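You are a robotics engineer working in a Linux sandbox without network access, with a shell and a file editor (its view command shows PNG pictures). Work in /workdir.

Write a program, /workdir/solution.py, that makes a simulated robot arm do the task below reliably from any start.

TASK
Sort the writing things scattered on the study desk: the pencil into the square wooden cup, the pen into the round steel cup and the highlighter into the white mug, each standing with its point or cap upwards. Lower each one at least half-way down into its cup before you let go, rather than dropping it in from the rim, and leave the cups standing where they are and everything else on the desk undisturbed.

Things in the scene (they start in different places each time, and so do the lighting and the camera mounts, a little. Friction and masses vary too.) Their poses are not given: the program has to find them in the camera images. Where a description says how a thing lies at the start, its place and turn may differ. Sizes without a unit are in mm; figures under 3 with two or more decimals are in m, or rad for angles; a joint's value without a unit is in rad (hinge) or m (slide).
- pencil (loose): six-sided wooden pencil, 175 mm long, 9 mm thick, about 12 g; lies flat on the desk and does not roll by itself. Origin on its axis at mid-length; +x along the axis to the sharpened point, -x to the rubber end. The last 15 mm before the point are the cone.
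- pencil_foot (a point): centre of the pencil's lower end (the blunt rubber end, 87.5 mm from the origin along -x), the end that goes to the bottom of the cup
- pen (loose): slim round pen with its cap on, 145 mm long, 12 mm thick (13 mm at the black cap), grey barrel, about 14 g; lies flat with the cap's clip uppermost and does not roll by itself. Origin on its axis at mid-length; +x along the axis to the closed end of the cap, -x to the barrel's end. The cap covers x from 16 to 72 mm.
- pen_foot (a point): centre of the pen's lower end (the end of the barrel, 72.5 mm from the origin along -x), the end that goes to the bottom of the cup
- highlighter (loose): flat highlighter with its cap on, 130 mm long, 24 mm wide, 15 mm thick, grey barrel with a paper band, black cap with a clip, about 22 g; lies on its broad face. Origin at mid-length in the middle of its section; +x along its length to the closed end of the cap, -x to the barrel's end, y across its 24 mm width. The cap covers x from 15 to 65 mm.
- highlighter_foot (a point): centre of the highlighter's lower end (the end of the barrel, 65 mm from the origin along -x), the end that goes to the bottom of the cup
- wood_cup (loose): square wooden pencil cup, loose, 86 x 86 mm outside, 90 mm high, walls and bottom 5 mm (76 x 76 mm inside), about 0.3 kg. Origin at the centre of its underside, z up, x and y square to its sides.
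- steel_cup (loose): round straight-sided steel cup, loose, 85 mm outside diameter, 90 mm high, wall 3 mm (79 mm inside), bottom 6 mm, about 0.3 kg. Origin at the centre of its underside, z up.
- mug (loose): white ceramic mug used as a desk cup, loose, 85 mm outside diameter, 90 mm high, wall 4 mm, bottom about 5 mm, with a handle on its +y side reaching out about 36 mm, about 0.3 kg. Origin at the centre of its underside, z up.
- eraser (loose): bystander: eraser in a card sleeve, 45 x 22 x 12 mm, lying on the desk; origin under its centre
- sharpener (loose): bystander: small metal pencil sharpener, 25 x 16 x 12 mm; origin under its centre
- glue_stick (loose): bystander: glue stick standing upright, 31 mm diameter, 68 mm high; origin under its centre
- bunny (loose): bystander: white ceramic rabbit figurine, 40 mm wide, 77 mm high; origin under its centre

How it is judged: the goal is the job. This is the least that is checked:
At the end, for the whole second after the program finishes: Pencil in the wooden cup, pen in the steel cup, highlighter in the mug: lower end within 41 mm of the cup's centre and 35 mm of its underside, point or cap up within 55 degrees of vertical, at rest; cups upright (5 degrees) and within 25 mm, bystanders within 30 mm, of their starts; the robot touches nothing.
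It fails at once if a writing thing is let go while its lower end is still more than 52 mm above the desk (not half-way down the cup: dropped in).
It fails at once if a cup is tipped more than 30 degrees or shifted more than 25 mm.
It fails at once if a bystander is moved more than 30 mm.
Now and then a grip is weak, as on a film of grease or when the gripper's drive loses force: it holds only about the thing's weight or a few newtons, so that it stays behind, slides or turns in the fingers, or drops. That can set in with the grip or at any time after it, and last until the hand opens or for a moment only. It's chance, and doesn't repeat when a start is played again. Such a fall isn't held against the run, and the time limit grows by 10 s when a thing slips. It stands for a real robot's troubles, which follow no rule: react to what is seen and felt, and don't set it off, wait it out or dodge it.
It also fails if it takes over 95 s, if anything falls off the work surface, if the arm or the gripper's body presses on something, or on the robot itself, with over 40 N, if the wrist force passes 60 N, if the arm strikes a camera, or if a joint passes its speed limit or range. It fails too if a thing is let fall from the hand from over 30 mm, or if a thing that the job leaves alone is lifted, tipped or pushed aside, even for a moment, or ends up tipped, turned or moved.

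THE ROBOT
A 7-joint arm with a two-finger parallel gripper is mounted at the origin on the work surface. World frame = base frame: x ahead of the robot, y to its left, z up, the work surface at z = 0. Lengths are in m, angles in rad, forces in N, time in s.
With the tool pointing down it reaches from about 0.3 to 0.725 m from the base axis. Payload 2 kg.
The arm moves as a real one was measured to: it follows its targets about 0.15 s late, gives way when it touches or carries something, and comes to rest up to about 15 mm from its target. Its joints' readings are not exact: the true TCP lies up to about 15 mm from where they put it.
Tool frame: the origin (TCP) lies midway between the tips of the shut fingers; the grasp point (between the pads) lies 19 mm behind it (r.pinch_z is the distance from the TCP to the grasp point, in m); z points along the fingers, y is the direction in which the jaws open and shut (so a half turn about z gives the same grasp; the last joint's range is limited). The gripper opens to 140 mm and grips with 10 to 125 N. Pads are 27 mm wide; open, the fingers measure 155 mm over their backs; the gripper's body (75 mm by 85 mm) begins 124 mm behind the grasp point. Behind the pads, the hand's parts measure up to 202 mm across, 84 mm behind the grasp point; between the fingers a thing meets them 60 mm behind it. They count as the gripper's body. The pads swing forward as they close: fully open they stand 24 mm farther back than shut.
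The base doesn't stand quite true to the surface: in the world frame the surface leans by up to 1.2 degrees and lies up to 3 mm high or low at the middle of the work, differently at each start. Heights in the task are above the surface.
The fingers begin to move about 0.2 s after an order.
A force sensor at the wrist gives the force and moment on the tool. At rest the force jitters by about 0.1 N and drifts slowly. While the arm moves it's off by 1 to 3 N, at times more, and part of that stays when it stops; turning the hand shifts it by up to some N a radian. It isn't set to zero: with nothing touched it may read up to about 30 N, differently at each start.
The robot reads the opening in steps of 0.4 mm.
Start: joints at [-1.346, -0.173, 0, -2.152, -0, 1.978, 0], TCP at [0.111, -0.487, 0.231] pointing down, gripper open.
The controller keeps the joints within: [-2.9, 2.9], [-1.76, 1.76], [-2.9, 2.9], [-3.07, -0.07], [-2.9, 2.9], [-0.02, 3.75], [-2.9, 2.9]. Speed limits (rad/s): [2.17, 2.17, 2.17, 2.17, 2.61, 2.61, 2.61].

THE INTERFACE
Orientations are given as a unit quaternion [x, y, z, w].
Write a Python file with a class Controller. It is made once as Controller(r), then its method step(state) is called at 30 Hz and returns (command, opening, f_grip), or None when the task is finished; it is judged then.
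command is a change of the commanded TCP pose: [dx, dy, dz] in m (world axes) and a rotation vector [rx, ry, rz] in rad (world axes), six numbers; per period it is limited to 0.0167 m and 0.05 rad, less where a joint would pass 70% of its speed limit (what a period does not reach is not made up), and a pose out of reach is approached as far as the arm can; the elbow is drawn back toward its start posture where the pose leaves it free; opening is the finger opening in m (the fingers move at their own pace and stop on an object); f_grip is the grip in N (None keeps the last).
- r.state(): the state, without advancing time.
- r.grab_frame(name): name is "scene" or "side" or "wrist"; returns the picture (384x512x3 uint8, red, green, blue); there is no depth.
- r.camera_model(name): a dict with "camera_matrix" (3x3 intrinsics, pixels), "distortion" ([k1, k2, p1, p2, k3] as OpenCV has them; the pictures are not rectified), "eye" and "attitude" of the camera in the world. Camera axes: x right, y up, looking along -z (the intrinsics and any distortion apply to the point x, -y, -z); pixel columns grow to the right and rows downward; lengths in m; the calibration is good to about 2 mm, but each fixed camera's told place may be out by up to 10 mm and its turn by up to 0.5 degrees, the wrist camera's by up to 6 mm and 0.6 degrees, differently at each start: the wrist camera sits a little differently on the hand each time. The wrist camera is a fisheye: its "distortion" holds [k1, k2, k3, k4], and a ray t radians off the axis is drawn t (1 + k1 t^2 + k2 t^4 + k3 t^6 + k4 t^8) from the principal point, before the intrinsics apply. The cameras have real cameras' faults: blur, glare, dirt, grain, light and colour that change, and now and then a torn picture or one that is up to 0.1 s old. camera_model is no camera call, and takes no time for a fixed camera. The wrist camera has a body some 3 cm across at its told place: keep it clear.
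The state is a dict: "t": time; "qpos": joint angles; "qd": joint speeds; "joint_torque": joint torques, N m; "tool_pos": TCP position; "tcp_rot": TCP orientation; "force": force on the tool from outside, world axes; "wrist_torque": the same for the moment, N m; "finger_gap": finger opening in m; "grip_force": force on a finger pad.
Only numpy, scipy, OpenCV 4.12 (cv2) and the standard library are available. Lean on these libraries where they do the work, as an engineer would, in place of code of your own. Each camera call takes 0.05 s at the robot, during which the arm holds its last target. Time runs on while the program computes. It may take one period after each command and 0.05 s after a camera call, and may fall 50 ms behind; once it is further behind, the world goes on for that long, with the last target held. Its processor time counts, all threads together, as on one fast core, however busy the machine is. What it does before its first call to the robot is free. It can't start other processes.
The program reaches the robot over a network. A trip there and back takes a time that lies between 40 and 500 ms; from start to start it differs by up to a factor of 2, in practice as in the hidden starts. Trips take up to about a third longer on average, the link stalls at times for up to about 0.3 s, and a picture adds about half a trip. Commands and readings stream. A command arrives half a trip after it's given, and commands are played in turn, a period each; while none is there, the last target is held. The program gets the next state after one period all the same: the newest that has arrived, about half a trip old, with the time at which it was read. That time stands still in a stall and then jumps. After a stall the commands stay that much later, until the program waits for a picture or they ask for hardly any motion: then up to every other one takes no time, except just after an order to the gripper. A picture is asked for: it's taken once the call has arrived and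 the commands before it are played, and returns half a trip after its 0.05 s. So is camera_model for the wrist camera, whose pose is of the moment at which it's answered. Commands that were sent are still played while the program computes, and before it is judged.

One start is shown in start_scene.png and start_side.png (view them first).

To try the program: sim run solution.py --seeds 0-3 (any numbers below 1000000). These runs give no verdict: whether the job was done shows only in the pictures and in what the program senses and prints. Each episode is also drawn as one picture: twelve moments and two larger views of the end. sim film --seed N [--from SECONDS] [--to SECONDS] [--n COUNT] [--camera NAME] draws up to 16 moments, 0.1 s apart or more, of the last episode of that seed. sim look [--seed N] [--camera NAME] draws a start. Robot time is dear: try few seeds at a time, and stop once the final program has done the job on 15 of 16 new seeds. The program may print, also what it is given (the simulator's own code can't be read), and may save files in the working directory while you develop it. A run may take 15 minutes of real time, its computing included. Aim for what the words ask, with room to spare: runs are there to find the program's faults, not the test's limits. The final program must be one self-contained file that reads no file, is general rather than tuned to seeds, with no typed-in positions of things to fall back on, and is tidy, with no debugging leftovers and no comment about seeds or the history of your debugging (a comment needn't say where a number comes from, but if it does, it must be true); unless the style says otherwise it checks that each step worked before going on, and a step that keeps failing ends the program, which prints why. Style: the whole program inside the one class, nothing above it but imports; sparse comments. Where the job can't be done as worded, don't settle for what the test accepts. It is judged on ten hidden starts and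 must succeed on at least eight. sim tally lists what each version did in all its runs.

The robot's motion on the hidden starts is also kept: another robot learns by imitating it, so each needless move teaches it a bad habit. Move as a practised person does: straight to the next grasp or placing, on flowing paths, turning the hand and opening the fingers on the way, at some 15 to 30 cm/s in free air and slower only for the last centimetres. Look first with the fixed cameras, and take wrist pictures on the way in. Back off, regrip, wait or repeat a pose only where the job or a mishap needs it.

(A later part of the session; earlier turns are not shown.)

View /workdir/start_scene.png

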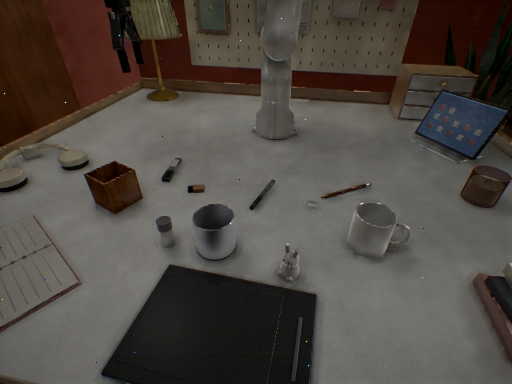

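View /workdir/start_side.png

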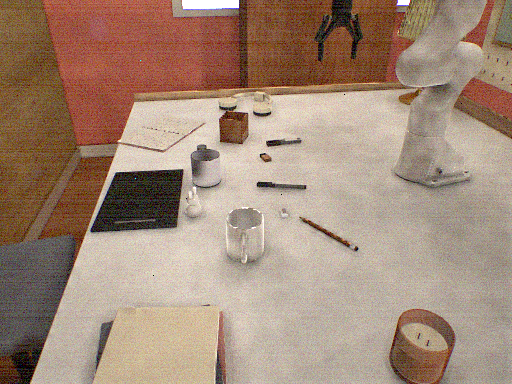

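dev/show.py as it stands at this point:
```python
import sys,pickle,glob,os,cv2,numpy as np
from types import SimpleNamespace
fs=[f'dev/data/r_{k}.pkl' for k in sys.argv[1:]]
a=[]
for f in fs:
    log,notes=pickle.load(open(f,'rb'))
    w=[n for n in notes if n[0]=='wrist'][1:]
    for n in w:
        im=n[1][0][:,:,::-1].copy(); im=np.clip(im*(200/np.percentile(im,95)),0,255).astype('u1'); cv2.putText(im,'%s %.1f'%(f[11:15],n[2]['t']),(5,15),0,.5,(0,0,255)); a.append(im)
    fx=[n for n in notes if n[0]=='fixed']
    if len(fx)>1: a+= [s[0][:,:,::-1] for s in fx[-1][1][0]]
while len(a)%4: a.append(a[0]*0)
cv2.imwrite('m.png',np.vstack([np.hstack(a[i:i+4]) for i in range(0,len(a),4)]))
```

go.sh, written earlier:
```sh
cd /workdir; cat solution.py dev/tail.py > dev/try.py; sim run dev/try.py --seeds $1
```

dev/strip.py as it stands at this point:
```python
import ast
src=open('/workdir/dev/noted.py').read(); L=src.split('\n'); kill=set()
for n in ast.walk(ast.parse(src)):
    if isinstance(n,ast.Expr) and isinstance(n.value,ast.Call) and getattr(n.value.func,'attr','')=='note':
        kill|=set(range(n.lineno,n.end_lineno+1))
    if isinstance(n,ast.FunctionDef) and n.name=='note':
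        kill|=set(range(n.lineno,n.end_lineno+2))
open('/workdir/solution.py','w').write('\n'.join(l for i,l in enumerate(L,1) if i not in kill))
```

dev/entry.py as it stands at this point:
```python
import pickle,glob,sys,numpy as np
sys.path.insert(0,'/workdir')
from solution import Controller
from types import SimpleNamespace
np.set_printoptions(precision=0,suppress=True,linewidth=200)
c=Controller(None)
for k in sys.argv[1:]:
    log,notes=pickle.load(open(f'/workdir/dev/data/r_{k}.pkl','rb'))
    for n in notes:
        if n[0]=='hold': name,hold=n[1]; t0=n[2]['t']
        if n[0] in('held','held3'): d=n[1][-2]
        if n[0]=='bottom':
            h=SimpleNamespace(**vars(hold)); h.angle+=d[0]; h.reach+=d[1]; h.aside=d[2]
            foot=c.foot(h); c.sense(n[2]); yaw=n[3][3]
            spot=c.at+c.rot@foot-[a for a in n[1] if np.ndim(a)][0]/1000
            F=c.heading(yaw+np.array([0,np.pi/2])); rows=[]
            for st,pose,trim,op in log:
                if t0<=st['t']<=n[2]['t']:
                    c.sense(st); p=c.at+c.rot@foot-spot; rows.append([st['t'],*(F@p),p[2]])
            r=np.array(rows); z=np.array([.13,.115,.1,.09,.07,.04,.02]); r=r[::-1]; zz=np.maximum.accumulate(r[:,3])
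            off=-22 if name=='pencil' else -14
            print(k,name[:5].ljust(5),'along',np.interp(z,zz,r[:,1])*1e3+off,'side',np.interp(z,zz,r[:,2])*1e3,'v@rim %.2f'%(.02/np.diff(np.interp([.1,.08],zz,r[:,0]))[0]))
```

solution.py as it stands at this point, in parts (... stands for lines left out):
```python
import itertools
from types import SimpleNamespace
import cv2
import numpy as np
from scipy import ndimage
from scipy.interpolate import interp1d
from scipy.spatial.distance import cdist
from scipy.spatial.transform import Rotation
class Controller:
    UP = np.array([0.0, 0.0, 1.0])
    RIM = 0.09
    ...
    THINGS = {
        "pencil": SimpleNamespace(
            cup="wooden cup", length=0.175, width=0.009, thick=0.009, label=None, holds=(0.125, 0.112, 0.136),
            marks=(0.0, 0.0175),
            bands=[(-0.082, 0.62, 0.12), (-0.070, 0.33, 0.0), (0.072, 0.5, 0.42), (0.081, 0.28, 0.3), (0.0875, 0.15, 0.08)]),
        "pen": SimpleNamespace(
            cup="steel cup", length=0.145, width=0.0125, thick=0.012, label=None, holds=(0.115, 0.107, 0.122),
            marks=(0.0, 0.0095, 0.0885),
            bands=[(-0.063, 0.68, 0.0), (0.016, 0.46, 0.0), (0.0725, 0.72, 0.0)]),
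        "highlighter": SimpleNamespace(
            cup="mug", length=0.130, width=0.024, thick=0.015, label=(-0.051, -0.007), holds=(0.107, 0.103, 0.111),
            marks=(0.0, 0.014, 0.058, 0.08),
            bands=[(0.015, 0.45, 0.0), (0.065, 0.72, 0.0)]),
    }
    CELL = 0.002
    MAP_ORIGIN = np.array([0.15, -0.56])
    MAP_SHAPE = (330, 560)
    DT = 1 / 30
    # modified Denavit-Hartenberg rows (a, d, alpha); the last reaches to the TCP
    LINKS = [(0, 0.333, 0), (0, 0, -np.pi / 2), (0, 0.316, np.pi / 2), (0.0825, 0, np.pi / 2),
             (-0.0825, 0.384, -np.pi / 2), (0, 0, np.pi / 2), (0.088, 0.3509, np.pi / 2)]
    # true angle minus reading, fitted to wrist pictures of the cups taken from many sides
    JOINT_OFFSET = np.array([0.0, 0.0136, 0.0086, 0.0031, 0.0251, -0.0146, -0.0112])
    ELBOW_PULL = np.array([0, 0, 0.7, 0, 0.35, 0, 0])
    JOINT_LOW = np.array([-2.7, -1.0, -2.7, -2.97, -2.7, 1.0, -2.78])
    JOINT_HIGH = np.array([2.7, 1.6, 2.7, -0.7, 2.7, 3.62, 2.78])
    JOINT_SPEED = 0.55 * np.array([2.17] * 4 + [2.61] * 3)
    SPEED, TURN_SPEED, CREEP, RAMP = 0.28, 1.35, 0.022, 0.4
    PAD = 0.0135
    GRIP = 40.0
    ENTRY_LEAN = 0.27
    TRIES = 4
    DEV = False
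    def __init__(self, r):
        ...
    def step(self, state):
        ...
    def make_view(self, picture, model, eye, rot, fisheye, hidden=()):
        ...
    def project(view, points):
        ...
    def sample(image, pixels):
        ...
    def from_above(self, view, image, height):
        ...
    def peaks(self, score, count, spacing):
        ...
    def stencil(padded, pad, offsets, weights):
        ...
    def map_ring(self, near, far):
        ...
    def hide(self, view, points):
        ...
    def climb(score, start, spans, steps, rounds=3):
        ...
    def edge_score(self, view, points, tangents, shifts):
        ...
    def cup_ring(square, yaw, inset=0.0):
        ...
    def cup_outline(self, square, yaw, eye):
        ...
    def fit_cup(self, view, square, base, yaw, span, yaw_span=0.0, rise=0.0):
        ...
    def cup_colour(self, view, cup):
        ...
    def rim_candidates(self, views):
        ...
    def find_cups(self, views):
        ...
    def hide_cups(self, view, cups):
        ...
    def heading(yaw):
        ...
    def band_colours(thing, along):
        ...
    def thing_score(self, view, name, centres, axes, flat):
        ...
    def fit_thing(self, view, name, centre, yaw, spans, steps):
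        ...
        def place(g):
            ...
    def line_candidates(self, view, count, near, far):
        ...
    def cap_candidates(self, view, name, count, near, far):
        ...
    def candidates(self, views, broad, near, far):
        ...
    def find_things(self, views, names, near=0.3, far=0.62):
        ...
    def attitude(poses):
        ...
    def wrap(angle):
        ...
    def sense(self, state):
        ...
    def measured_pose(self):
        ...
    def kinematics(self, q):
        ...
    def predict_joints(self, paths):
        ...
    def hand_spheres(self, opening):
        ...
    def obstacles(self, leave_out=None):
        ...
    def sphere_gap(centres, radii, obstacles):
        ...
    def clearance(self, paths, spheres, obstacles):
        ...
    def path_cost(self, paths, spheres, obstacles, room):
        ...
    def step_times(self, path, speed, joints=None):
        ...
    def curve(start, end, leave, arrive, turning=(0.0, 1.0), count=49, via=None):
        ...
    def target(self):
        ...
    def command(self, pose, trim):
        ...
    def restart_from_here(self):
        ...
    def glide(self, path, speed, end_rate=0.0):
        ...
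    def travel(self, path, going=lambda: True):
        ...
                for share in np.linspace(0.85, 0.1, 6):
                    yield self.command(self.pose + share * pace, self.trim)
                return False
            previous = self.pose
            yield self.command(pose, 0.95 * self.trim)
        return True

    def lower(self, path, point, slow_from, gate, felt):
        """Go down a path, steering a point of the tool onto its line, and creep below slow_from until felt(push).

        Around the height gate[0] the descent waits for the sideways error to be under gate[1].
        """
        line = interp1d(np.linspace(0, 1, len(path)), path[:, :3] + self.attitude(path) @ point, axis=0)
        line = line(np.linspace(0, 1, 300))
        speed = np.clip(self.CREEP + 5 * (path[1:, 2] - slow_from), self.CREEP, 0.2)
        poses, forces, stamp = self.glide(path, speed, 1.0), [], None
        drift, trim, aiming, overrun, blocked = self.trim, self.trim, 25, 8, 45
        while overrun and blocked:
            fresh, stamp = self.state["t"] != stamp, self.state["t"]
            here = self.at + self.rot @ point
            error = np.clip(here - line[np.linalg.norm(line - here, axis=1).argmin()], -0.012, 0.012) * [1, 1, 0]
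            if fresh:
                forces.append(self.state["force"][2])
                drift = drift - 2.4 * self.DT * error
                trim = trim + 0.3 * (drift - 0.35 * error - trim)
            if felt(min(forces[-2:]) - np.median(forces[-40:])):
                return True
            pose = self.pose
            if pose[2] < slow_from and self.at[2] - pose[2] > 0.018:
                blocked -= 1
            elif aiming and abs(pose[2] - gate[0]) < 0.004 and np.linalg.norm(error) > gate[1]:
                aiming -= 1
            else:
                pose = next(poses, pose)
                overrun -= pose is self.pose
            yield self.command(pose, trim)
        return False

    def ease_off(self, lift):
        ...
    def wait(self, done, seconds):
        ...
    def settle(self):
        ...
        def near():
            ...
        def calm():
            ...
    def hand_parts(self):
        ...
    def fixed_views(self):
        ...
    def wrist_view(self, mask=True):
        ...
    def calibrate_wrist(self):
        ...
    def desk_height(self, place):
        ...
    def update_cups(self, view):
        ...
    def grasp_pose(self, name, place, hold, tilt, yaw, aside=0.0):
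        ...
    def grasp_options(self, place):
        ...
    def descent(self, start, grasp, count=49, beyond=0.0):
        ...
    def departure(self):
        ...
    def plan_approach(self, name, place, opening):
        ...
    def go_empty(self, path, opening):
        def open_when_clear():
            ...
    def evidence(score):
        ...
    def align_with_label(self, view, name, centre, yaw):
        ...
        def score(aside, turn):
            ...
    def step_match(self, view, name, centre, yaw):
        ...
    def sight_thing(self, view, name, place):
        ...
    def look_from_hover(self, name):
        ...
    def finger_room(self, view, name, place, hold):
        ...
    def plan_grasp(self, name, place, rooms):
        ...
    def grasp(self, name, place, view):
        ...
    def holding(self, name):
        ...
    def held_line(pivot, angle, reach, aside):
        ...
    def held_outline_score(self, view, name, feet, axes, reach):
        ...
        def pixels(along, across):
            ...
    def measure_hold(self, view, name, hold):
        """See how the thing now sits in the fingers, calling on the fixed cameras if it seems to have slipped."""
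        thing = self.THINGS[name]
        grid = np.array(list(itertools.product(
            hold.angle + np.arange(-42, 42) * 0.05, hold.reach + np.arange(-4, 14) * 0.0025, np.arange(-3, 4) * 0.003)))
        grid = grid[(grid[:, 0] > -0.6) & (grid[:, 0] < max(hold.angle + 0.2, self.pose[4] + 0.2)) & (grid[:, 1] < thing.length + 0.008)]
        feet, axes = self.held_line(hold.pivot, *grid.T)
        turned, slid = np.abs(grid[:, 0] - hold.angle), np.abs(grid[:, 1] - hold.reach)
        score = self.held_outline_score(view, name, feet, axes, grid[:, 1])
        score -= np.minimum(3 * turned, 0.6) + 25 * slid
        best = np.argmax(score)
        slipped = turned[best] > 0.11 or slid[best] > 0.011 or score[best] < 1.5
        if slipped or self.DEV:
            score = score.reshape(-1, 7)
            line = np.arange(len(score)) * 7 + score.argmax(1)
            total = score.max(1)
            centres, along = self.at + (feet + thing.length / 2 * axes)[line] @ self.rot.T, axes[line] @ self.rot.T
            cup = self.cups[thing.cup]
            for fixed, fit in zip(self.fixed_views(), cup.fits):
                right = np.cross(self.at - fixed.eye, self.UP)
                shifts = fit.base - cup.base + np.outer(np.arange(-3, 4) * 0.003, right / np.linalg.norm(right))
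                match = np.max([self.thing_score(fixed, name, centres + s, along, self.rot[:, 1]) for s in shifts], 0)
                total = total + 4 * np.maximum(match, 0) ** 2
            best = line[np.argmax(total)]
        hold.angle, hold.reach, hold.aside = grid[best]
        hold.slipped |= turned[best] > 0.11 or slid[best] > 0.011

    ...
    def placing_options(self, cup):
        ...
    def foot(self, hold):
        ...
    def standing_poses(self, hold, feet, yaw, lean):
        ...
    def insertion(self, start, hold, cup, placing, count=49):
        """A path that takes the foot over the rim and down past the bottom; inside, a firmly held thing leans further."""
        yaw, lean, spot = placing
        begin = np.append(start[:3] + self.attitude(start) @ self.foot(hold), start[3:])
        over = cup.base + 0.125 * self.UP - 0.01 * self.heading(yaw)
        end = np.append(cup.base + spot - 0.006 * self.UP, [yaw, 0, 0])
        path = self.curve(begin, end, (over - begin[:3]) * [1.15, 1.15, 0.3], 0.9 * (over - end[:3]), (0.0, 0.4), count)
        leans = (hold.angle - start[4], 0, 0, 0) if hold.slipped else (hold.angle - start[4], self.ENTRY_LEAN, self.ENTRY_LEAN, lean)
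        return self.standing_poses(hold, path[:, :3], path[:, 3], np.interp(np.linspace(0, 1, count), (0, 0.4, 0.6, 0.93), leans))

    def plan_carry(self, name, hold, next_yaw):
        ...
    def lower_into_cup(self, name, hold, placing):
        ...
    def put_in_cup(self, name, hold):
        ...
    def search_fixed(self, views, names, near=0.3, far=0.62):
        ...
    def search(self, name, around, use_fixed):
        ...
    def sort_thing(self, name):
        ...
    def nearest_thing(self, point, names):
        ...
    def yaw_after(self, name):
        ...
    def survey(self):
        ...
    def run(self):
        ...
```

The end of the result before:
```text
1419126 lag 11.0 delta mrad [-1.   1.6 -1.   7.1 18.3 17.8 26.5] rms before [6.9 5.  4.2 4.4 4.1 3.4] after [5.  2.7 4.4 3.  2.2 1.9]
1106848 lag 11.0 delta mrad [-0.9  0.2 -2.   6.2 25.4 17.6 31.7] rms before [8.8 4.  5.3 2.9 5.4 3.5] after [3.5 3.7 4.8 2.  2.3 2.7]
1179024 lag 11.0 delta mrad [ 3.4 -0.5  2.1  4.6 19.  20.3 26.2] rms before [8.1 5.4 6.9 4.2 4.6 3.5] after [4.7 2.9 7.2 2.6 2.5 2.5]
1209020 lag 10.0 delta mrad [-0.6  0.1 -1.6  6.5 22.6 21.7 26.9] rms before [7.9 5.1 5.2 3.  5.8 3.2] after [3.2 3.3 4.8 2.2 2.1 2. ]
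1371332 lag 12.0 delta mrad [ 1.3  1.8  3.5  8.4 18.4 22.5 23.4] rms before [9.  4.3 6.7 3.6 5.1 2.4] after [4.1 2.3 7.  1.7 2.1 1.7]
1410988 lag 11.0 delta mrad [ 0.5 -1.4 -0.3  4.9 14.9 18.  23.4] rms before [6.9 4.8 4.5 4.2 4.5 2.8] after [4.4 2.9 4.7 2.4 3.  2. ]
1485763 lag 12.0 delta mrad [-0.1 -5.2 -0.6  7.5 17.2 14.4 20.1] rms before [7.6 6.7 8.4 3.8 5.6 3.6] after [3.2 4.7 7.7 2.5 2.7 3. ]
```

```bash
cd /workdir; cat > dev/fric2.py <<'EOF'
import pickle,glob,sys,numpy as np
sys.path.insert(0,'/workdir')
from solution import Controller
from types import SimpleNamespace
np.set_printoptions(precision=0,suppress=True,linewidth=200)
c=Controller(None); D=np.array([0,0,0,.006,.019,.019,.026]); S=[]
for k in sys.argv[1:]:
    log,notes=pickle.load(open(f'/workdir/dev/data/r_{k}.pkl','rb'))
    t=np.array([l[0]['t'] for l in log]); P=np.array([l[1] for l in log]); T=np.array([l[2] for l in log])
    for n in notes:
        if n[0]=='hold': name,hold=n[1]; t0=n[2]['t']; st0=n[2]
        if n[0]=='bottom':
            idx=np.flatnonzero((t>=t0)&(t<n[2]['t']-.15)); lag=11; foot=c.foot(hold)
            c.sense(st0); path=P[idx]; q=c.predict_joints(path[None])[0]; F,J,_=c.kinematics(q)
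            arm=F[:,:3,:3]@foot; Jp=J[:,:3]+np.cross(J[:,3:],arm[:,:,None],axis=1)
            E=[]
            for i in idx[:-lag]:
                c.sense(log[i+lag][0]); E.append(c.at+c.rot@foot-(P[i,:3]+T[i]+c.attitude(P[i])@foot))
            E=np.array(E); z=(path[:,:3]+c.attitude(path)@foot)[:-lag,2]; H=c.heading(path[-1,3]+np.array([0,np.pi/2]))
            from scipy import ndimage
            dq=np.gradient(q,axis=0); ds=np.linalg.norm(np.gradient(path[:,:3],axis=0),axis=1)[:,None]+1e-5
            sg=np.tanh(dq/ds/.3)
            play=[np.zeros(7)]
            for d in np.diff(q,axis=0): play.append(np.clip(play[-1]+d,-D,D))
            sel=[np.argmin(abs(z-h)) for h in(.11,.09,.06,.03,.015)]
            out=[E[sel]@H.T]+[-(Jp@L[...,None])[sel,:,0]@H.T for L in(sg*D,np.array(play))]
            S.append(out); print(k,name[:5].ljust(5),*[ '|'.join(str(o[:,j]*1e3) for o in out) for j in(0,1)],sep='   ')
S=np.array(S)*1e3; np.set_printoptions(precision=1)
print('raw mean',S[:,0].mean(0).T,'rms',np.sqrt((S[:,0]**2).mean(0)).T)
for m in(1,2): print(m,'mean',(S[:,0]-S[:,m]).mean(0).T,'rms',np.sqrt(((S[:,0]-S[:,m])**2).mean(0)).T)
EOF
python3 dev/fric2.py 1419126 1106848 1179024 1209020 1371332 1410988 1485763
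```

```text
1419126   highl   [-12. -12. -13. -12. -10.]|[-8. -8. -8. -9. -9.]|[ -8.  -8.  -9. -10. -10.]   [-11. -11. -10.  -8.  -6.]|[3. 3. 3. 2. 1.]|[3. 3. 2. 1. 0.]
1419126   pen     [-10. -10. -11. -13.  -9.]|[-2. -4. -7. -8. -9.]|[-1. -1. -2. -5. -7.]   [15. 15. 13.  5.  3.]|[ 9.  2. -2. -2. -2.]|[11. 11.  8.  4.  2.]
1419126   penci   [-7. -3.  0.  3.  5.]|[1. 7. 6. 2. 2.]|[0. 2. 4. 4. 2.]   [-14. -16. -14. -13.  -7.]|[ -8.  -4.  -6. -11.  -7.]|[-12.  -9.  -9. -10. -12.]
1106848   penci   [-2. -5. -1. -2.  1.]|[ 1.  5.  4. -0. -0.]|[-2.  0.  2.  1. -0.]   [-18. -18. -15. -15.  -6.]|[ -7.  -7.  -7.  -9. -10.]|[-12.  -9. -10.  -9. -10.]
1106848   pen     [-8. -6. -5. -4. -2.]|[-1.  0. -0. -2. -2.]|[-6. -3. -0.  0.  1.]   [-17. -18. -16. -15. -12.]|[-12.  -9.  -8.  -8.  -8.]|[ -5.  -9. -12. -13. -13.]
1106848   highl   [-11. -13. -13. -13.  -9.]|[-8. -8. -8. -9. -9.]|[ -8.  -8.  -9. -10. -10.]   [-9. -9. -9. -7. -5.]|[3. 3. 3. 2. 1.]|[3. 3. 2. 1. 1.]
1179024   pen     [-1. -3. -5. -3. -1.]|[-0. -2. -5. -7. -8.]|[-0.  0.  1. -1. -2.]   [-14. -16. -15. -12. -12.]|[-8. -4. -2. -3. -3.]|[-10. -12. -11. -11. -10.]
1179024   penci   [7. 5. 8. 8. 6.]|[-1. 10. 10. 10.  8.]|[-1. -1. 10. 10. 10.]   [ -6.  -7. -10. -10.  -9.]|[-9. -2.  0. -3. -9.]|[ -7. -10.  -2.  -1.  -2.]
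1179024   highl   [-7. -5. -5. -4. -2.]|[-0.  1. -1. -3. -4.]|[-1. -0.  0.  1.  1.]   [-17. -17. -17. -15. -12.]|[-11.  -8.  -7.  -7.  -6.]|[-13. -13. -12. -13. -13.]
1209020   highl   [ 4.  1. -4. -2. -0.]|[0. 1. 1. 0. 0.]|[1. 1. 2. 2. 2.]   [-13. -13. -14. -14. -13.]|[ -8.  -8.  -8. -10. -11.]|[-8. -8. -8. -7. -8.]
1209020   penci   [ -9. -12.  -3.  -3.   1.]|[-7.  2.  1.  1. -4.]|[-7. -6. -1. -0. -0.]   [ -8.  -6.  -7. -10.  -7.]|[ 3. -7. -6. -6. -8.]|[ 4.  4.  1. -3. -5.]
1209020   pen     [-2. -6. -9. -4. -2.]|[-1. -1. -2. -4. -5.]|[-2. -1.  0.  1.  0.]   [17. 16. 13. 13. 12.]|[10.  6.  4.  4.  4.]|[13. 12. 11. 11. 11.]
1371332   highl   [-2. -0. -1. -2.  0.]|[0. 1. 1. 1. 2.]|[-1. -0.  0.  0.  1.]   [ -8. -11. -12. -15. -13.]|[ -9.  -9.  -9. -10. -11.]|[-10. -10.  -9.  -9.  -9.]
1371332   penci   [-8. -7. -1.  1.  4.]|[-2.  5.  4.  3. -2.]|[-2.  2.  4.  3.  1.]   [-17. -16. -13.  -8.  -4.]|[-12.  -8.  -8. -10. -11.]|[-12. -10.  -8.  -8. -10.]
1371332   pen     [-6. -5. -6. -5. -3.]|[0. 1. 1. 1. 0.]|[-2. -0.  1.  2.  1.]   [-17. -17. -17. -14. -12.]|[ -9.  -8.  -9. -10. -11.]|[-12. -11.  -9.  -9. -10.]
1410988   penci   [-0. -3.  2.  5.  4.]|[-0.  9.  9.  6.  1.]|[-0.  1.  7.  9.  8.]   [12. 13. 12. 13. 11.]|[ 8. -1.  1.  5.  7.]|[8. 8. 4. 3. 4.]
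1410988   highl   [ -7.  -9. -12. -10.  -8.]|[-9. -8. -9. -9. -9.]|[ -4.  -9. -10. -10. -10.]   [13. 12. 11.  6.  6.]|[1. 1. 2. 4. 4.]|[6. 2. 3. 4. 4.]
1410988   pen     [ -9. -11. -13. -13.  -9.]|[-7. -7. -7. -8. -9.]|[ -6.  -7.  -9. -10. -10.]   [13. 11.  7.  5.  6.]|[-2. -3. -4. -3. -2.]|[ 1. -1. -3. -2. -1.]
1485763   penci   [-9. -9. -2. -1. -2.]|[-6.  2.  2.  2.  2.]|[-8. -8.  2.  2.  2.]   [11. 12. 12. 13. 10.]|[ 5. 13. 12. 13. 12.]|[ 6.  6. 13. 13. 13.]
1485763   pen     [-8. -4. -4. -4. -3.]|[0. 1. 1. 1. 1.]|[0. 1. 1. 2. 2.]   [12. 14. 15. 17. 14.]|[ 9.  8.  9. 11. 12.]|[10.  8.  8.  7.  8.]
1485763   highl   [ 4.  1. -3. -2. -1.]|[2. 2. 2. 2. 2.]|[2. 2. 2. 2. 2.]   [-10. -12. -14. -14. -11.]|[-10. -11. -13. -13. -13.]|[ -8.  -8. -10. -14. -14.]
raw mean [[-5.  -5.6 -4.8 -3.8 -1.9]
 [-4.1 -4.5 -4.8 -4.6 -3.2]] rms [[ 7.3  7.3  7.2  6.8  5.1]
 [13.5 13.8 13.  12.   9.5]]
1 mean [[-2.7 -6.  -4.6 -2.3  0.6]
 [-1.5 -1.9 -2.2 -1.4  0.3]] rms [[5.1 7.3 4.9 3.2 3.1]
 [8.1 9.7 9.  6.3 4.7]]
2 mean [[-2.3 -3.5 -4.6 -3.5 -1.1]
 [-2.  -2.  -2.3 -1.5  0.3]] rms [[4.6 4.9 5.  4.  2.7]
 [7.2 7.5 6.7 5.6 4.4]]
```

```bash
cd /workdir; cat > dev/fric3.py <<'EOF'
import pickle,glob,sys,numpy as np
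sys.path.insert(0,'/workdir')
from solution import Controller
from types import SimpleNamespace
from scipy.optimize import least_squares
from scipy.spatial.transform import Rotation as R
np.set_printoptions(precision=1,suppress=True,linewidth=200)
c=Controller(None); C=[]
for k in sys.argv[1:]:
    log,notes=pickle.load(open(f'/workdir/dev/data/r_{k}.pkl','rb'))
    t=np.array([l[0]['t'] for l in log]); P=np.array([l[1] for l in log]); T=np.array([l[2] for l in log])
    for n in notes:
        if n[0]=='hold': name,hold=n[1]; t0=n[2]['t']; st0=n[2]; foot=c.foot(hold)
        if n[0]=='grasp': t0=n[2]['t']; st0=n[2]; foot=np.zeros(3)
        if n[0] in('bottom','touch'):
            idx=np.flatnonzero((t>=t0)&(t<n[2]['t']-.15)); lag=11
            c.sense(st0); path=P[idx]; q=c.predict_joints(path[None])[0]; F,J,_=c.kinematics(q)
            q0=st0['qpos']+c.JOINT_OFFSET
            arm=F[:,:3,:3]@foot; Jp=J[:,:3]+np.cross(J[:,3:],arm[:,:,None],axis=1); E=[]
            for i in idx[:-lag]:
                c.sense(log[i+lag][0]); E.append(c.at+c.rot@foot-(P[i,:3]+T[i]+c.attitude(P[i])@foot))
            z=(path[:,:3]+c.attitude(path)@foot)[:-lag,2]; H=c.heading(path[-1,3]+np.array([0,np.pi/2]))
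            sel=[np.argmin(abs(z-h)) for h in((.11,.09,.06,.03,.015) if n[0]=='bottom' else (.06,.04,.025,.015,.008))]
            C.append((n[0],q0,q,H@Jp[sel],np.array(E)[sel]@H.T,sel))
def res(D,kind,init):
    D=abs(D); out=[]
    for k,q0,q,Jp,E,sel in C:
        if k!=kind: continue
        a=q0 if init else q[0]; L=[]
        for x in q: a=np.clip(a,x-D,x+D); L.append(a-x)
        out.append(E-(Jp@np.array(L)[sel][...,None])[...,0])
    return np.array(out)*1e3
D0=np.array([.003,.002,.002,.006,.019,.019,.026])
for init in(0,1):
    D=abs(least_squares(lambda D:np.append(res(D,'bottom',init).ravel(),(D-D0)*300),D0,x_scale=.01).x); print(init,D*1e3)
    for kind in('bottom','touch'):
        r0=res(D*0,kind,init); r=res(D,kind,init)
        print(' ',kind,'raw',np.sqrt((r0**2).mean(0)).T.ravel(),'\n   mean',r.mean(0).T.ravel(),'\n   rms',np.sqrt((r**2).mean(0)).T.ravel(),'\n   max',abs(r).max(0).T.ravel())
EOF
python3 dev/fric3.py 1419126 1106848 1179024 1209020 1371332 1410988 1485763
```

```text
0 [ 1.1  0.   0.   9.7 24.7 16.8 32. ]
  bottom raw [ 7.3  7.3  7.2  6.8  5.1 13.5 13.8 13.  12.   9.5] 
   mean [-0.4 -1.7 -3.  -2.   0.4 -1.7 -1.6 -1.9 -1.1  1. ] 
   rms [3.7 3.5 3.5 2.7 2.7 5.9 6.1 5.9 5.5 5.4] 
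   max [ 9.9  8.4  7.1  5.4  5.1 11.3 11.1 10.4 12.5 10.6]
  touch raw [7.1 6.5 6.1 4.6 4.1 7.8 8.4 9.  7.2 7.2] 
   mean [-1.1 -1.  -1.1 -1.8 -3.1  0.2 -0.8 -1.5 -1.2 -1.2] 
   rms [6.3 4.6 4.  3.8 4.8 5.5 5.6 5.9 5.2 5.3] 
   max [12.3  8.5  6.8  5.8  7.6  9.5  9.9 11.3 11.8 13.6]
1 [ 0.9  0.   0.   9.7 24.7 18.4 31.9]
  bottom raw [ 7.3  7.3  7.2  6.8  5.1 13.5 13.8 13.  12.   9.5] 
   mean [-1.1 -2.3 -3.3 -2.1  0.3 -1.  -1.4 -1.7 -0.8  1.3] 
   rms [3.7 3.6 3.8 2.8 2.8 4.7 5.3 5.6 5.2 5.4] 
   max [ 6.9  7.2  7.4  5.6  5.  11.8 11.8  9.8 11.8  9.4]
  touch raw [7.1 6.5 6.1 4.6 4.1 7.8 8.4 9.  7.2 7.2] 
   mean [-0.9 -0.6 -0.7 -1.5 -2.7 -0.6 -1.5 -2.2 -1.9 -1.8] 
   rms [6.2 4.4 3.8 3.7 4.6 5.4 5.6 5.8 5.1 5.2] 
   max [11.9  7.9  6.2  5.6  7.8 10.1  9.4 10.8 11.3 13.2]
```

```bash
cd /workdir; cp solution.py dev/v11.py; cat > dev/e2.py <<'EOF'
s=open('/workdir/dev/noted.py').read()
def rep(a,b):
    global s
    assert s.count(a)==1,(s.count(a),a)
    s=s.replace(a,b)
rep('''    ELBOW_PULL =''','''    # how far each joint trails its target, fitted to logged descents
    JOINT_SLACK = np.array([0.001, 0.0, 0.0, 0.009, 0.023, 0.018, 0.03])
    ELBOW_PULL =''')
rep('''    def lower(self, path''','''    def trailing(self, path, point):
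        """How far the joints' slack will leave a point of the tool to the side of its target along a path."""
        joints = self.predict_joints(path[None])[0]
        frames, jac, _ = self.kinematics(joints)
        reached = list(itertools.accumulate(joints, lambda q, to: np.clip(q, to - self.JOINT_SLACK, to + self.JOINT_SLACK),
                                            initial=self.state["qpos"] + self.JOINT_OFFSET))
        twist = np.einsum("nij,nj->ni", jac, reached[1:] - joints)
        return (twist[:, :3] + np.cross(twist[:, 3:], frames[:, :3, :3] @ point)) * [1, 1, 0]

    def lower(self, path''')
rep('''        reached = list(itertools.accumulate(joints, lambda q, to: np.clip(q, to - self.JOINT_SLACK, to + self.JOINT_SLACK),
                                            initial=self.state["qpos"] + self.JOINT_OFFSET))
''','''        reached = [self.state["qpos"] + self.JOINT_OFFSET]
        for q in joints:
            reached.append(np.clip(reached[-1], q - self.JOINT_SLACK, q + self.JOINT_SLACK))
''')
rep('''        line = interp1d(np.linspace(0, 1, len(path)), path[:, :3] + self.attitude(path) @ point, axis=0)
        line = line(np.linspace(0, 1, 300))
        speed = np.clip(self.CREEP + 5 * (path[1:, 2] - slow_from), self.CREEP, 0.2)
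''','''        line, targets, trail = (interp1d(np.linspace(0, 1, len(rows)), rows, axis=0)(np.linspace(0, 1, 300)) for rows in
                                (path[:, :3] + self.attitude(path) @ point, path, self.trailing(path[::4], point)))
        speed = np.clip(self.CREEP + 5 * (path[1:, 2] - slow_from), self.CREEP, 0.16)
''')
rep('''                trim = trim + 0.3 * (drift - 0.35 * error - trim)
''','''                expected = trail[np.linalg.norm(targets - self.pose, axis=1).argmin()]
                trim = trim + 0.3 * (drift - expected - 0.35 * error - trim)
''')
rep("over = cup.base + 0.125 * self.UP - 0.01 * self.heading(yaw)","over = cup.base + 0.125 * self.UP - 0.002 * self.heading(yaw)")
rep('''        slipped = turned[best] > 0.11 or slid[best] > 0.011 or score[best] < 2.2
        if slipped:
            score = score.reshape(-1, 7)
            line = np.arange(len(score)) * 7 + score.argmax(1)
            total = score.max(1)
''','''        moved = (turned > 0.11) | (slid > 0.011)
        if moved[best] or score[best] < 2.2:
            line = np.arange(0, len(score), 7) + score.reshape(-1, 7).argmax(1)
            total = score[line]
''')
rep('''        hold.angle, hold.reach, hold.aside = grid[best]
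        hold.slipped |= turned[best] > 0.11 or slid[best] > 0.011
''','''        hold.slipped |= moved[best]
        if not hold.slipped:  # the angle at which it was picked up is better known than a picture can tell
            best = np.argmax(np.where((turned < 0.01) & ~moved, score, -np.inf))
        self.note("held4", grid[best] - [hold.angle, hold.reach, 0], score[best])
        hold.angle, hold.reach, hold.aside = grid[best]
''')
open('/workdir/dev/noted.py','w').write(s)
EOF
python3 dev/e2.py; python3 dev/strip.py; awk 'length>120{print FNR}' solution.py; sed -i "s/in('held','held3')/in('held','held3','held4')/; s/off=-22/off=-19/" dev/entry.py; bash dev/go.sh 113; bash dev/go.sh 120
```

```text
seed 113: ran (39.55 s, 0.83 s of it while the program computed)
  peaks (forces smoothed over 0.04 s; joint_speed as a share of its limit): {'wrist_N': 15.41, 'joint_speed': 0.62}
  printed:
    1.3 approach ['highlighter', ([ 0.366, -0.436, 0.114, -1.418, -0.42 , 0.  ]), 1.447]
    3.5 cup ['mug', ([4.5 , 5.25, 0. ]), 0.626, 0.0]
    3.5 sight ['highlighter', ([-1.556, 11.242, 0.  ]), -0.004, 0.822, 0.538, [0.875, 0.396], 2.211]
    3.5 grasp [[0.107, 0.42, -1.422], [0.029, 0.029], 0.489]
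    5.7 touch [([ 2.041, -0.959, -3.622, -4.146, -4.679, -16.794])]
    6.3 closed [21.712, 40.438, ([ 7.488, -2.939, -1.097, -6.667, -1.245, -6.835])]
    6.3 carry [([ 0.536, -0.312, 0.241, -1.062, 0.88 , 0.  ]), [0.18, None], 3.735]
    8.8 cup ['mug', ([ 2.25, -1.5 , 0. ]), 0.414, 0.0]
    8.8 held ['highlighter', ([0.05 , 0.  , 0.003]), 3.703]
    8.8 held4 [([0.  , 0.  , 0.003]), 3.62]
    11.2 bottom [([ 7.288, -4.133, 4.539]), ([ 1.069, -0.86 , -0.474]), 0.022]
    11.8 approach ['pen', ([ 0.603, -0.075, 0.114, 0.026, -0.42 , 0.  ]), 3.087]
    15.7 sight ['pen', ([-7.165, 6.189, 0.  ]), 0.018, 0.808, 0.752, [0.872, 0.794], 1.555]
    15.7 grasp [[0.115, 0.42, 0.044], [0.023, 0.013], 0.565]
    17.8 touch [([ -2.429, -0.611, -0.067, -1.766, -10.155,  7.164])]
    18.4 closed [8.096, 40.246, ([ 2.864, -1.574, 2.72 , -2.775, -1.021, 1.256])]
    18.4 carry [([ 0.676, -0.04 , 0.248, 0.474, 0.88 , 0.  ]), [0.18, None], 3.709]
    21.0 cup ['steel cup', ([-0.75, 8.25, 0. ]), 0.651, 0.0]
    21.0 held ['pen', ([0.05 , 0.003, 0.  ]), 2.667]
    21.0 held4 [([ 0.  , -0.003, 0.  ]), 2.635]
    23.5 bottom [([ 5.832, -0.422, 5.438]), ([-1.032, 0.13 , 1.476]), 0.008]
    24.0 approach ['pencil', ([ 0.452, 0.286, 0.11 , -0.349, -0.17 , 0.  ]), 4.661]
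    27.6 sight ['pencil', ([1.237, 6.324, 0.  ]), -0.009, 0.831, 0.817, [0.709, 0.525], 0.365]
    27.6 grasp [[0.125, 0.3, -0.358], [0.011, 0.022], 1.254]
    29.9 touch [([ 0.983, -0.948,  1.723, -11.257, -2.796, -25.816])]
    30.7 closed [5.52, 40.327, ([ 2.163,  3.294,  2.556, -10.338, -1.194, -16.668])]
    30.7 carry [([ 0.557, 0.315, 0.258, -0.38 , 1.  , 0.  ]), [0.34, None], 4.319]
    33.6 cup ['wooden cup', ([1.5 , 6.75, 0. ]), 0.542, 0.0]
    33.6 held ['pencil', ([0.  , 0.008, 0.  ]), 2.804]
    33.6 held4 [([0.  , 0.008, 0.  ]), 2.804]
    36.4 bottom [([-2.575, -2.254, 1.421]), ([ 1.316, 0.383, -2.268]), 0.006]
    done at 38.0
    key 1419126
seed 113 drawn, picture: /workdir/pics/film_55_113.png
1 run
seed 120: ran (38.5 s, 1.31 s of it while the program computed)
  peaks (forces smoothed over 0.04 s; joint_speed as a share of its limit): {'wrist_N': 7.27, 'joint_speed': 0.59}
  printed:
    1.5 approach ['highlighter', ([ 0.425, -0.364, 0.114, -0.454, -0.42 , 0.  ]), 1.715]
    4.0 sight ['highlighter', ([-11.866,  1.02 ,  0.  ]), 0.034, 0.773, 0.4, [0.669, 0.328], 2.072]
    4.0 grasp [[0.107, 0.42, -0.42], [0.029, 0.019], 0.504]
    7.0 touch [([ 0.669, -1.574, -1.507, -14.491, -16.123, -11.499])]
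    7.6 closed [22.08, 30.146, ([ 2.201, -1.413,  0.43 , -13.485, -12.724, -11.324])]
    7.6 carry [([ 0.505, -0.265, 0.24 , 0.585, 0.868, 0.  ]), [0.18, None], 3.391]
    10.4 cup ['mug', ([-6.75, -9.75, 0. ]), 0.26, 0.0]
    10.4 held ['highlighter', ([ 0.05 , -0.003, 0.003]), 4.318]
    10.4 held4 [([0.  , 0.  , 0.003]), 4.138]
    12.9 bottom [([ 2.428, -0.645, 1.776]), ([-1.288, 0.227, 2.42 ]), 0.022]
    13.5 approach ['pencil', ([ 0.528, -0.025, 0.114, 0.715, -0.42 , 0.  ]), 2.028]
    16.2 sight ['pencil', ([-5.278, -6.123, 0.  ]), -0.018, 0.846, 0.818, [0.777, 0.483], 0.8]
    16.2 grasp [[0.125, 0.42, 0.698], [0.022, 0.022], 0.475]
    18.6 touch [([ 2.779, -0.974, -3.988, 12.691, -13.544,  6.233])]
    19.4 closed [5.52, 42.102, ([ 3.352,  0.994, -2.357,  3.26 , -13.694,  0.976])]
    19.4 carry [([0.545, 0.263, 0.259, 1.377, 0.867, 0.  ]), [0.18, None], 4.811]
    22.1 cup ['wooden cup', ([-9.75, -5.25, 0. ]), 0.552, 0.06]
    22.1 held ['pencil', ([ 0.05 , 0.  , -0.003]), 3.753]
    22.1 held4 [([ 0.  , 0.003, -0.003]), 3.716]
    24.9 bottom [([-0.254, 0.176, -3.426]), ([-1.001, -0.161, 2.097]), 0.006]
    25.4 approach ['pen', ([ 0.429, 0.212, 0.114, -0.803, -0.42 , 0.  ]), 3.132]
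    29.7 search [{}]
    32.2 search2 [{}]
    34.3 search2 [{}]
    36.9 search2 [{}]
    stopped: cannot find the pen on the desk
    key 1184203
seed 120 drawn, picture: /workdir/pics/film_56_120.png
1 run
```

```bash
cd /workdir; python3 dev/entry.py 1419126 1184203; python3 dev/show.py 1184203
```

View /workdir/m.png

View /workdir/pics/film_56_120.png

```text
1419126 highl along [-19. -11.  -8.  -7.  -8. -10. -10.] side [ 6.  3. -0. -3. -6. -6.  1.] v@rim 0.21
1419126 pen   along [-17.  -7.  -5.  -5.  -6. -10.  -6.] side [ 5.  4.  1. -1. -5. -9. -1.] v@rim 0.20
1419126 penci along [-53.  -9.  -6.  -7. -10.  -9. -15.] side [ 5. 14. 14. 14. 13. 11.  6.] v@rim 0.19
1184203 highl along [-14.  -4.  -2.  -2.  -6. -13. -14.] side [ 5.  5.  4.  3.  1. -3. -2.] v@rim 0.18
1184203 penci along [-13.  -4.  -3.  -4.  -6. -12. -20.] side [-9. -8. -8. -8. -8. -3. -3.] v@rim 0.17
```

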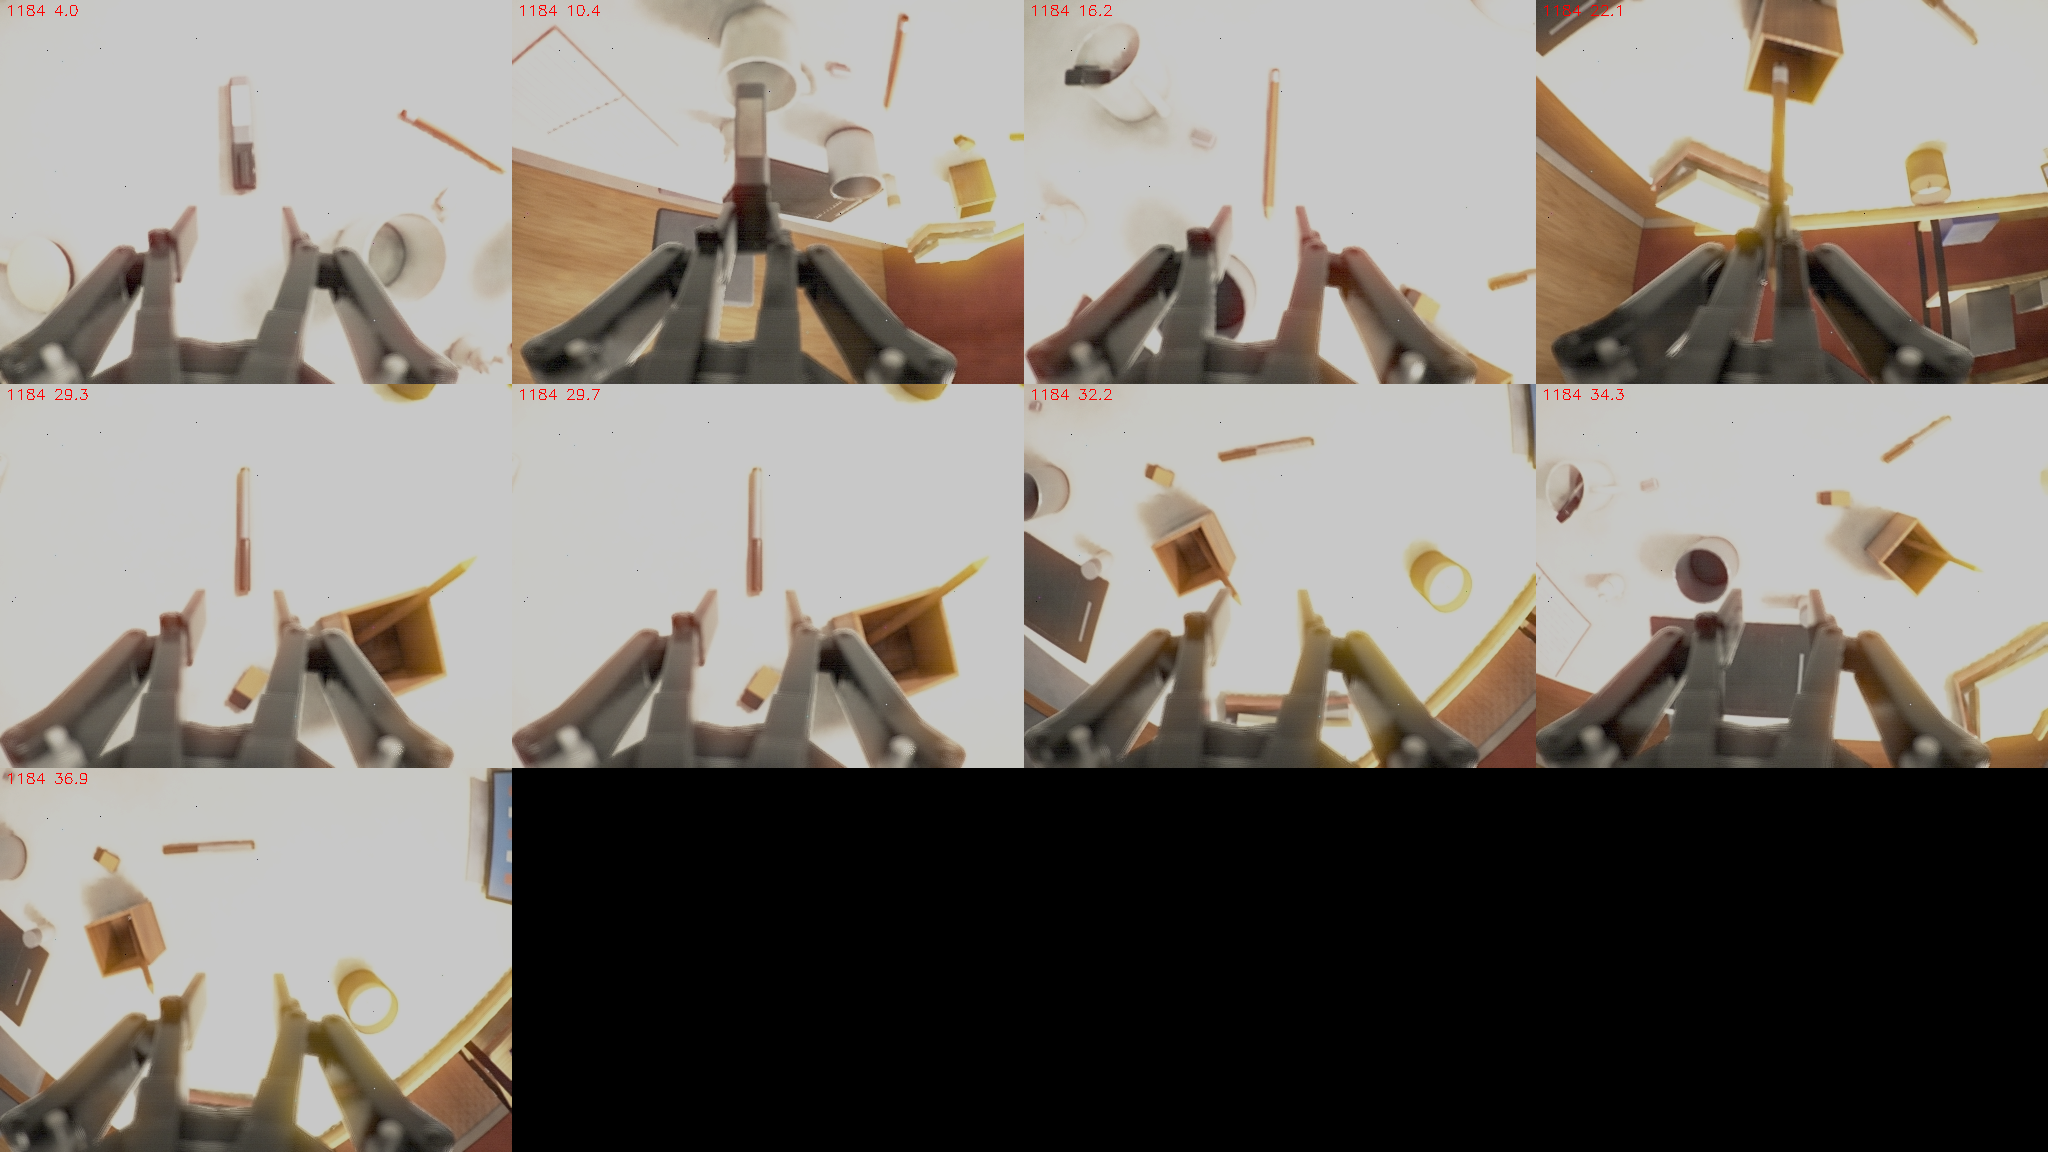

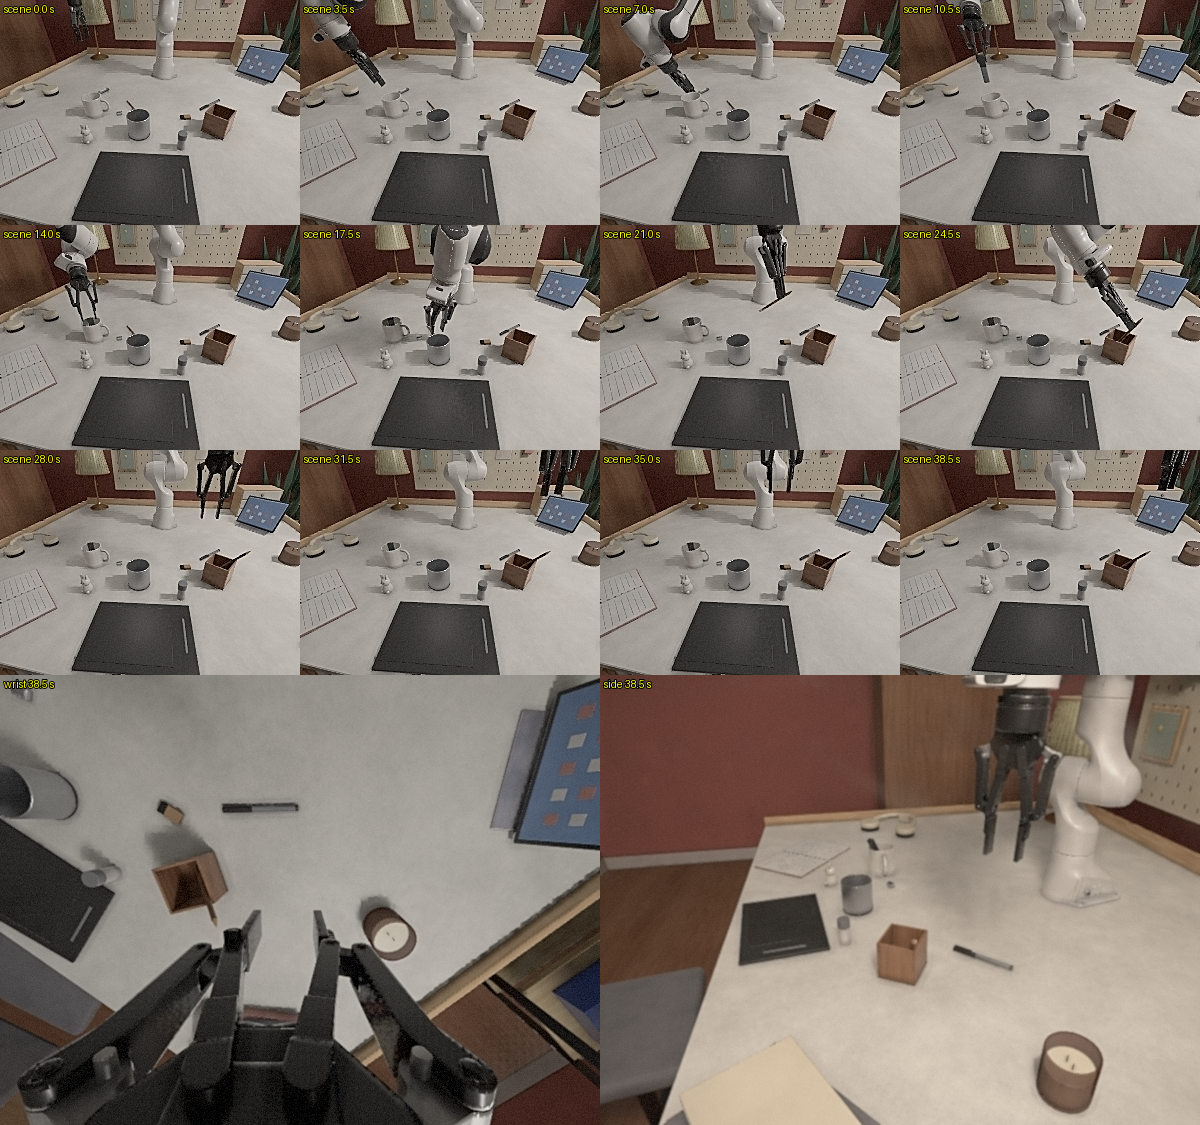

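```bash
cd /workdir; cat dev/t6.py; cat dev/t5.py; python3 - <<'EOF'
import pickle,glob,numpy as np
from types import SimpleNamespace
for f in sorted(glob.glob('/workdir/dev/data/r_*.pkl')):
    log,notes=pickle.load(open(f,'rb'))
    w=[n[1][0] for n in notes if n[0]=='wrist']; fx=[n for n in notes if n[0]=='fixed'][0][1][0]
    print(f[-11:],[int(np.median(x[20:200,150:360].min(2))) for x in w[1:]],[int(np.median(p[150:300,100:400].max(2))) for p,m in fx],[(n[1][0][:4],round(float(n[1][1]),2),round(float(n[1][2]),2)) for n in notes if n[0]=='q'])
EOF
```

```text
from rep import *
import glob
ims=[];neg=[]
for f in sorted(glob.glob('/workdir/dev/data/r_*.pkl')):
    C,r,log,notes=load(f); C.survey(); pl=C.places; C.note=lambda k,*a: print(a) if k=='sight' else 0
    for i,n in enumerate(notes):
        if n[0]!='grasp': continue
        n=[m for m in notes[:i] if m[0]=='approach'][-1]
        at(C,[m for m in notes[:i] if m[0]=='wrist'][-1]); v=C.wrist_view(); name=n[1][0]; t0=time.process_time(); p=C.sight_thing(v,name,pl[name]); T=C.THINGS[name]
        if p is None: continue
        C.note=lambda k,*a: neg.append(a) if k=='q' else 0
        v2=v; C.hide_cups(v)
        C.hide(v,p.centre+np.array([x*C.heading(p.yaw)+y*C.heading(p.yaw+1.57) for x in(-.11,.11) for y in(-.03,.03)]))
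        for nm in C.THINGS:
            for xy,yw,_ in C.candidates([v],nm if nm[0]=='h' else None,.25,.72)[:2]:
                if min(np.linalg.norm(xy-o.centre[:2]) for o in pl.values())>.11: C.sight_thing(v,nm,SimpleNamespace(centre=np.append(xy,0),yaw=yw,margin=0))
        v=C.wrist_view(); C.note=lambda k,*a: print(a) if k=='sight' else 0
        s,u=np.meshgrid(np.arange(-.11,.11,.0005),np.arange(-.03,.03,.0005))
        a=C.sample(v.rgb,C.project(v,p.centre+s[...,None]*C.heading(p.yaw)+u[...,None]*C.heading(p.yaw+np.pi/2)))[:,:,::-1]; a=np.clip(a*220/np.percentile(a,90),0,255).astype('u1').copy()
        cv2.rectangle(a,(int(220-T.length*1e3),int(60-T.width*1e3)),(int(220+T.length*1e3),int(60+T.width*1e3)),(0,255,0)); ims.append(a)
while len(ims)%4: ims.append(ims[0]*0)
cv2.imwrite('/workdir/m.png',np.vstack([np.hstack(ims[i:i+4]) for i in range(0,len(ims),4)]))
print('neg',sorted(neg,key=lambda a:-a[1])[:12])
from rep import *
a=[]
for k in ('1063380','1293287'):
  C,r,log,notes=load(f'/workdir/dev/data/r_{k}.pkl'); fx=[n for n in notes if n[0]=='fixed'][-1]; r.fixed=fx[1][0]; r.st=fx[2]
  for v in C.fixed_views():
    im=cv2.resize(np.clip(v.rgb[:,:,::-1]*220/np.percentile(v.rgb,90),0,255).astype('u1'),None,fx=3,fy=3); S=C.hand_spheres(r.st['finger_gap']); P=C.at+S[:,:3]@C.rot.T; px=C.project(v,P)*3+1
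    for p,q,s in zip(px,P,S): cv2.circle(im,tuple(p.astype(int)),int(3*s[3]*v.focal/np.linalg.norm(q-v.eye)),(0,255,0))
    a.append(cv2.getRectSubPix(im,(480,480),tuple(map(float,px[-4]))))
cv2.imwrite('/workdir/m.png',np.hstack(a))
D=[]
for i in range(16):
    P=pickle.load(open(f'/workdir/dev/data/s{i}.pkl','rb'))[1]; r.fixed=[(P[k][1],P[k][2]) for k in (0,1)]; r.st=P[0][3]; t0=time.process_time(); C.survey(); pl=C.places; print(round(time.process_time()-t0,2),end=' ')
    print(i,[(n[:4],round(np.hypot(*p.centre[:2]),2),round(cdist(p.centre+np.outer(np.linspace(-.5,.5,9)*C.THINGS[n].length,C.heading(p.yaw)),[c.base for c in C.cups.values()]).min(),3),round(float(p.margin),2),round(float(p.evidence),2)) for n,p in pl.items()].__repr__().replace('np.float64',''),[round(float(np.hypot(*c.base[:2])),2) for c in C.cups.values()])
1087794.pkl [97, 116, 96, 101, 93, 114] [121, 255] []
1106848.pkl [85, 63, 87, 87, 114, 89, 116] [62, 197] [('penc', 0.87, 0.79), ('pen', 0.9, 0.82), ('pen', 0.9, 0.84), ('high', 0.89, 0.91)]
1179024.pkl [94, 126, 97, 100, 104, 104, 147] [64, 148] [('pen', 0.9, 0.97), ('penc', 0.89, 0.93), ('penc', 0.81, 0.9), ('high', 0.85, 0.8)]
1183841.pkl [112, 88, 120, 130, 115, 110] [148, 165] []
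1184203.pkl [177, 165, 177, 177, 177, 177, 177, 177, 176] [157, 191] [('high', 0.77, 0.67), ('penc', 0.85, 0.78), ('pen', 0.56, 0.48), ('pen', 0.56, 0.47)]
1209020.pkl [177, 177, 177, 123, 177, 123] [109, 143] [('high', 0.8, 0.7), ('penc', 0.86, 0.76), ('pen', 0.73, 0.67)]
1221262.pkl [155, 146, 159, 136, 152, 130] [149, 235] []
1312999.pkl [141, 157, 156, 146, 94, 152, 143, 136] [119, 145] []
1371332.pkl [174, 154, 171, 175, 174, 170] [90, 223] [('high', 0.84, 0.73), ('penc', 0.85, 0.82), ('pen', 0.83, 0.71)]
1410988.pkl [117, 96, 114, 64, 114, 121] [66, 162] [('penc', 0.76, 0.84), ('high', 0.84, 0.89), ('pen', 0.89, 0.9)]
1419126.pkl [114, 140, 117, 88, 106, 62] [115, 133] [('high', 0.82, 0.88), ('pen', 0.81, 0.87), ('penc', 0.83, 0.71)]
1464227.pkl [147, 70, 153, 81, 140, 134] [120, 168] []
1465299.pkl [142, 136, 152, 156, 105, 117, 142, 142, 146, 147, 141, 154] [95, 227] []
1485763.pkl [91, 69, 90, 127, 93, 113] [146, 205] [('penc', 0.88, 0.86), ('pen', 0.94, 0.92), ('high', 0.87, 0.93)]
```

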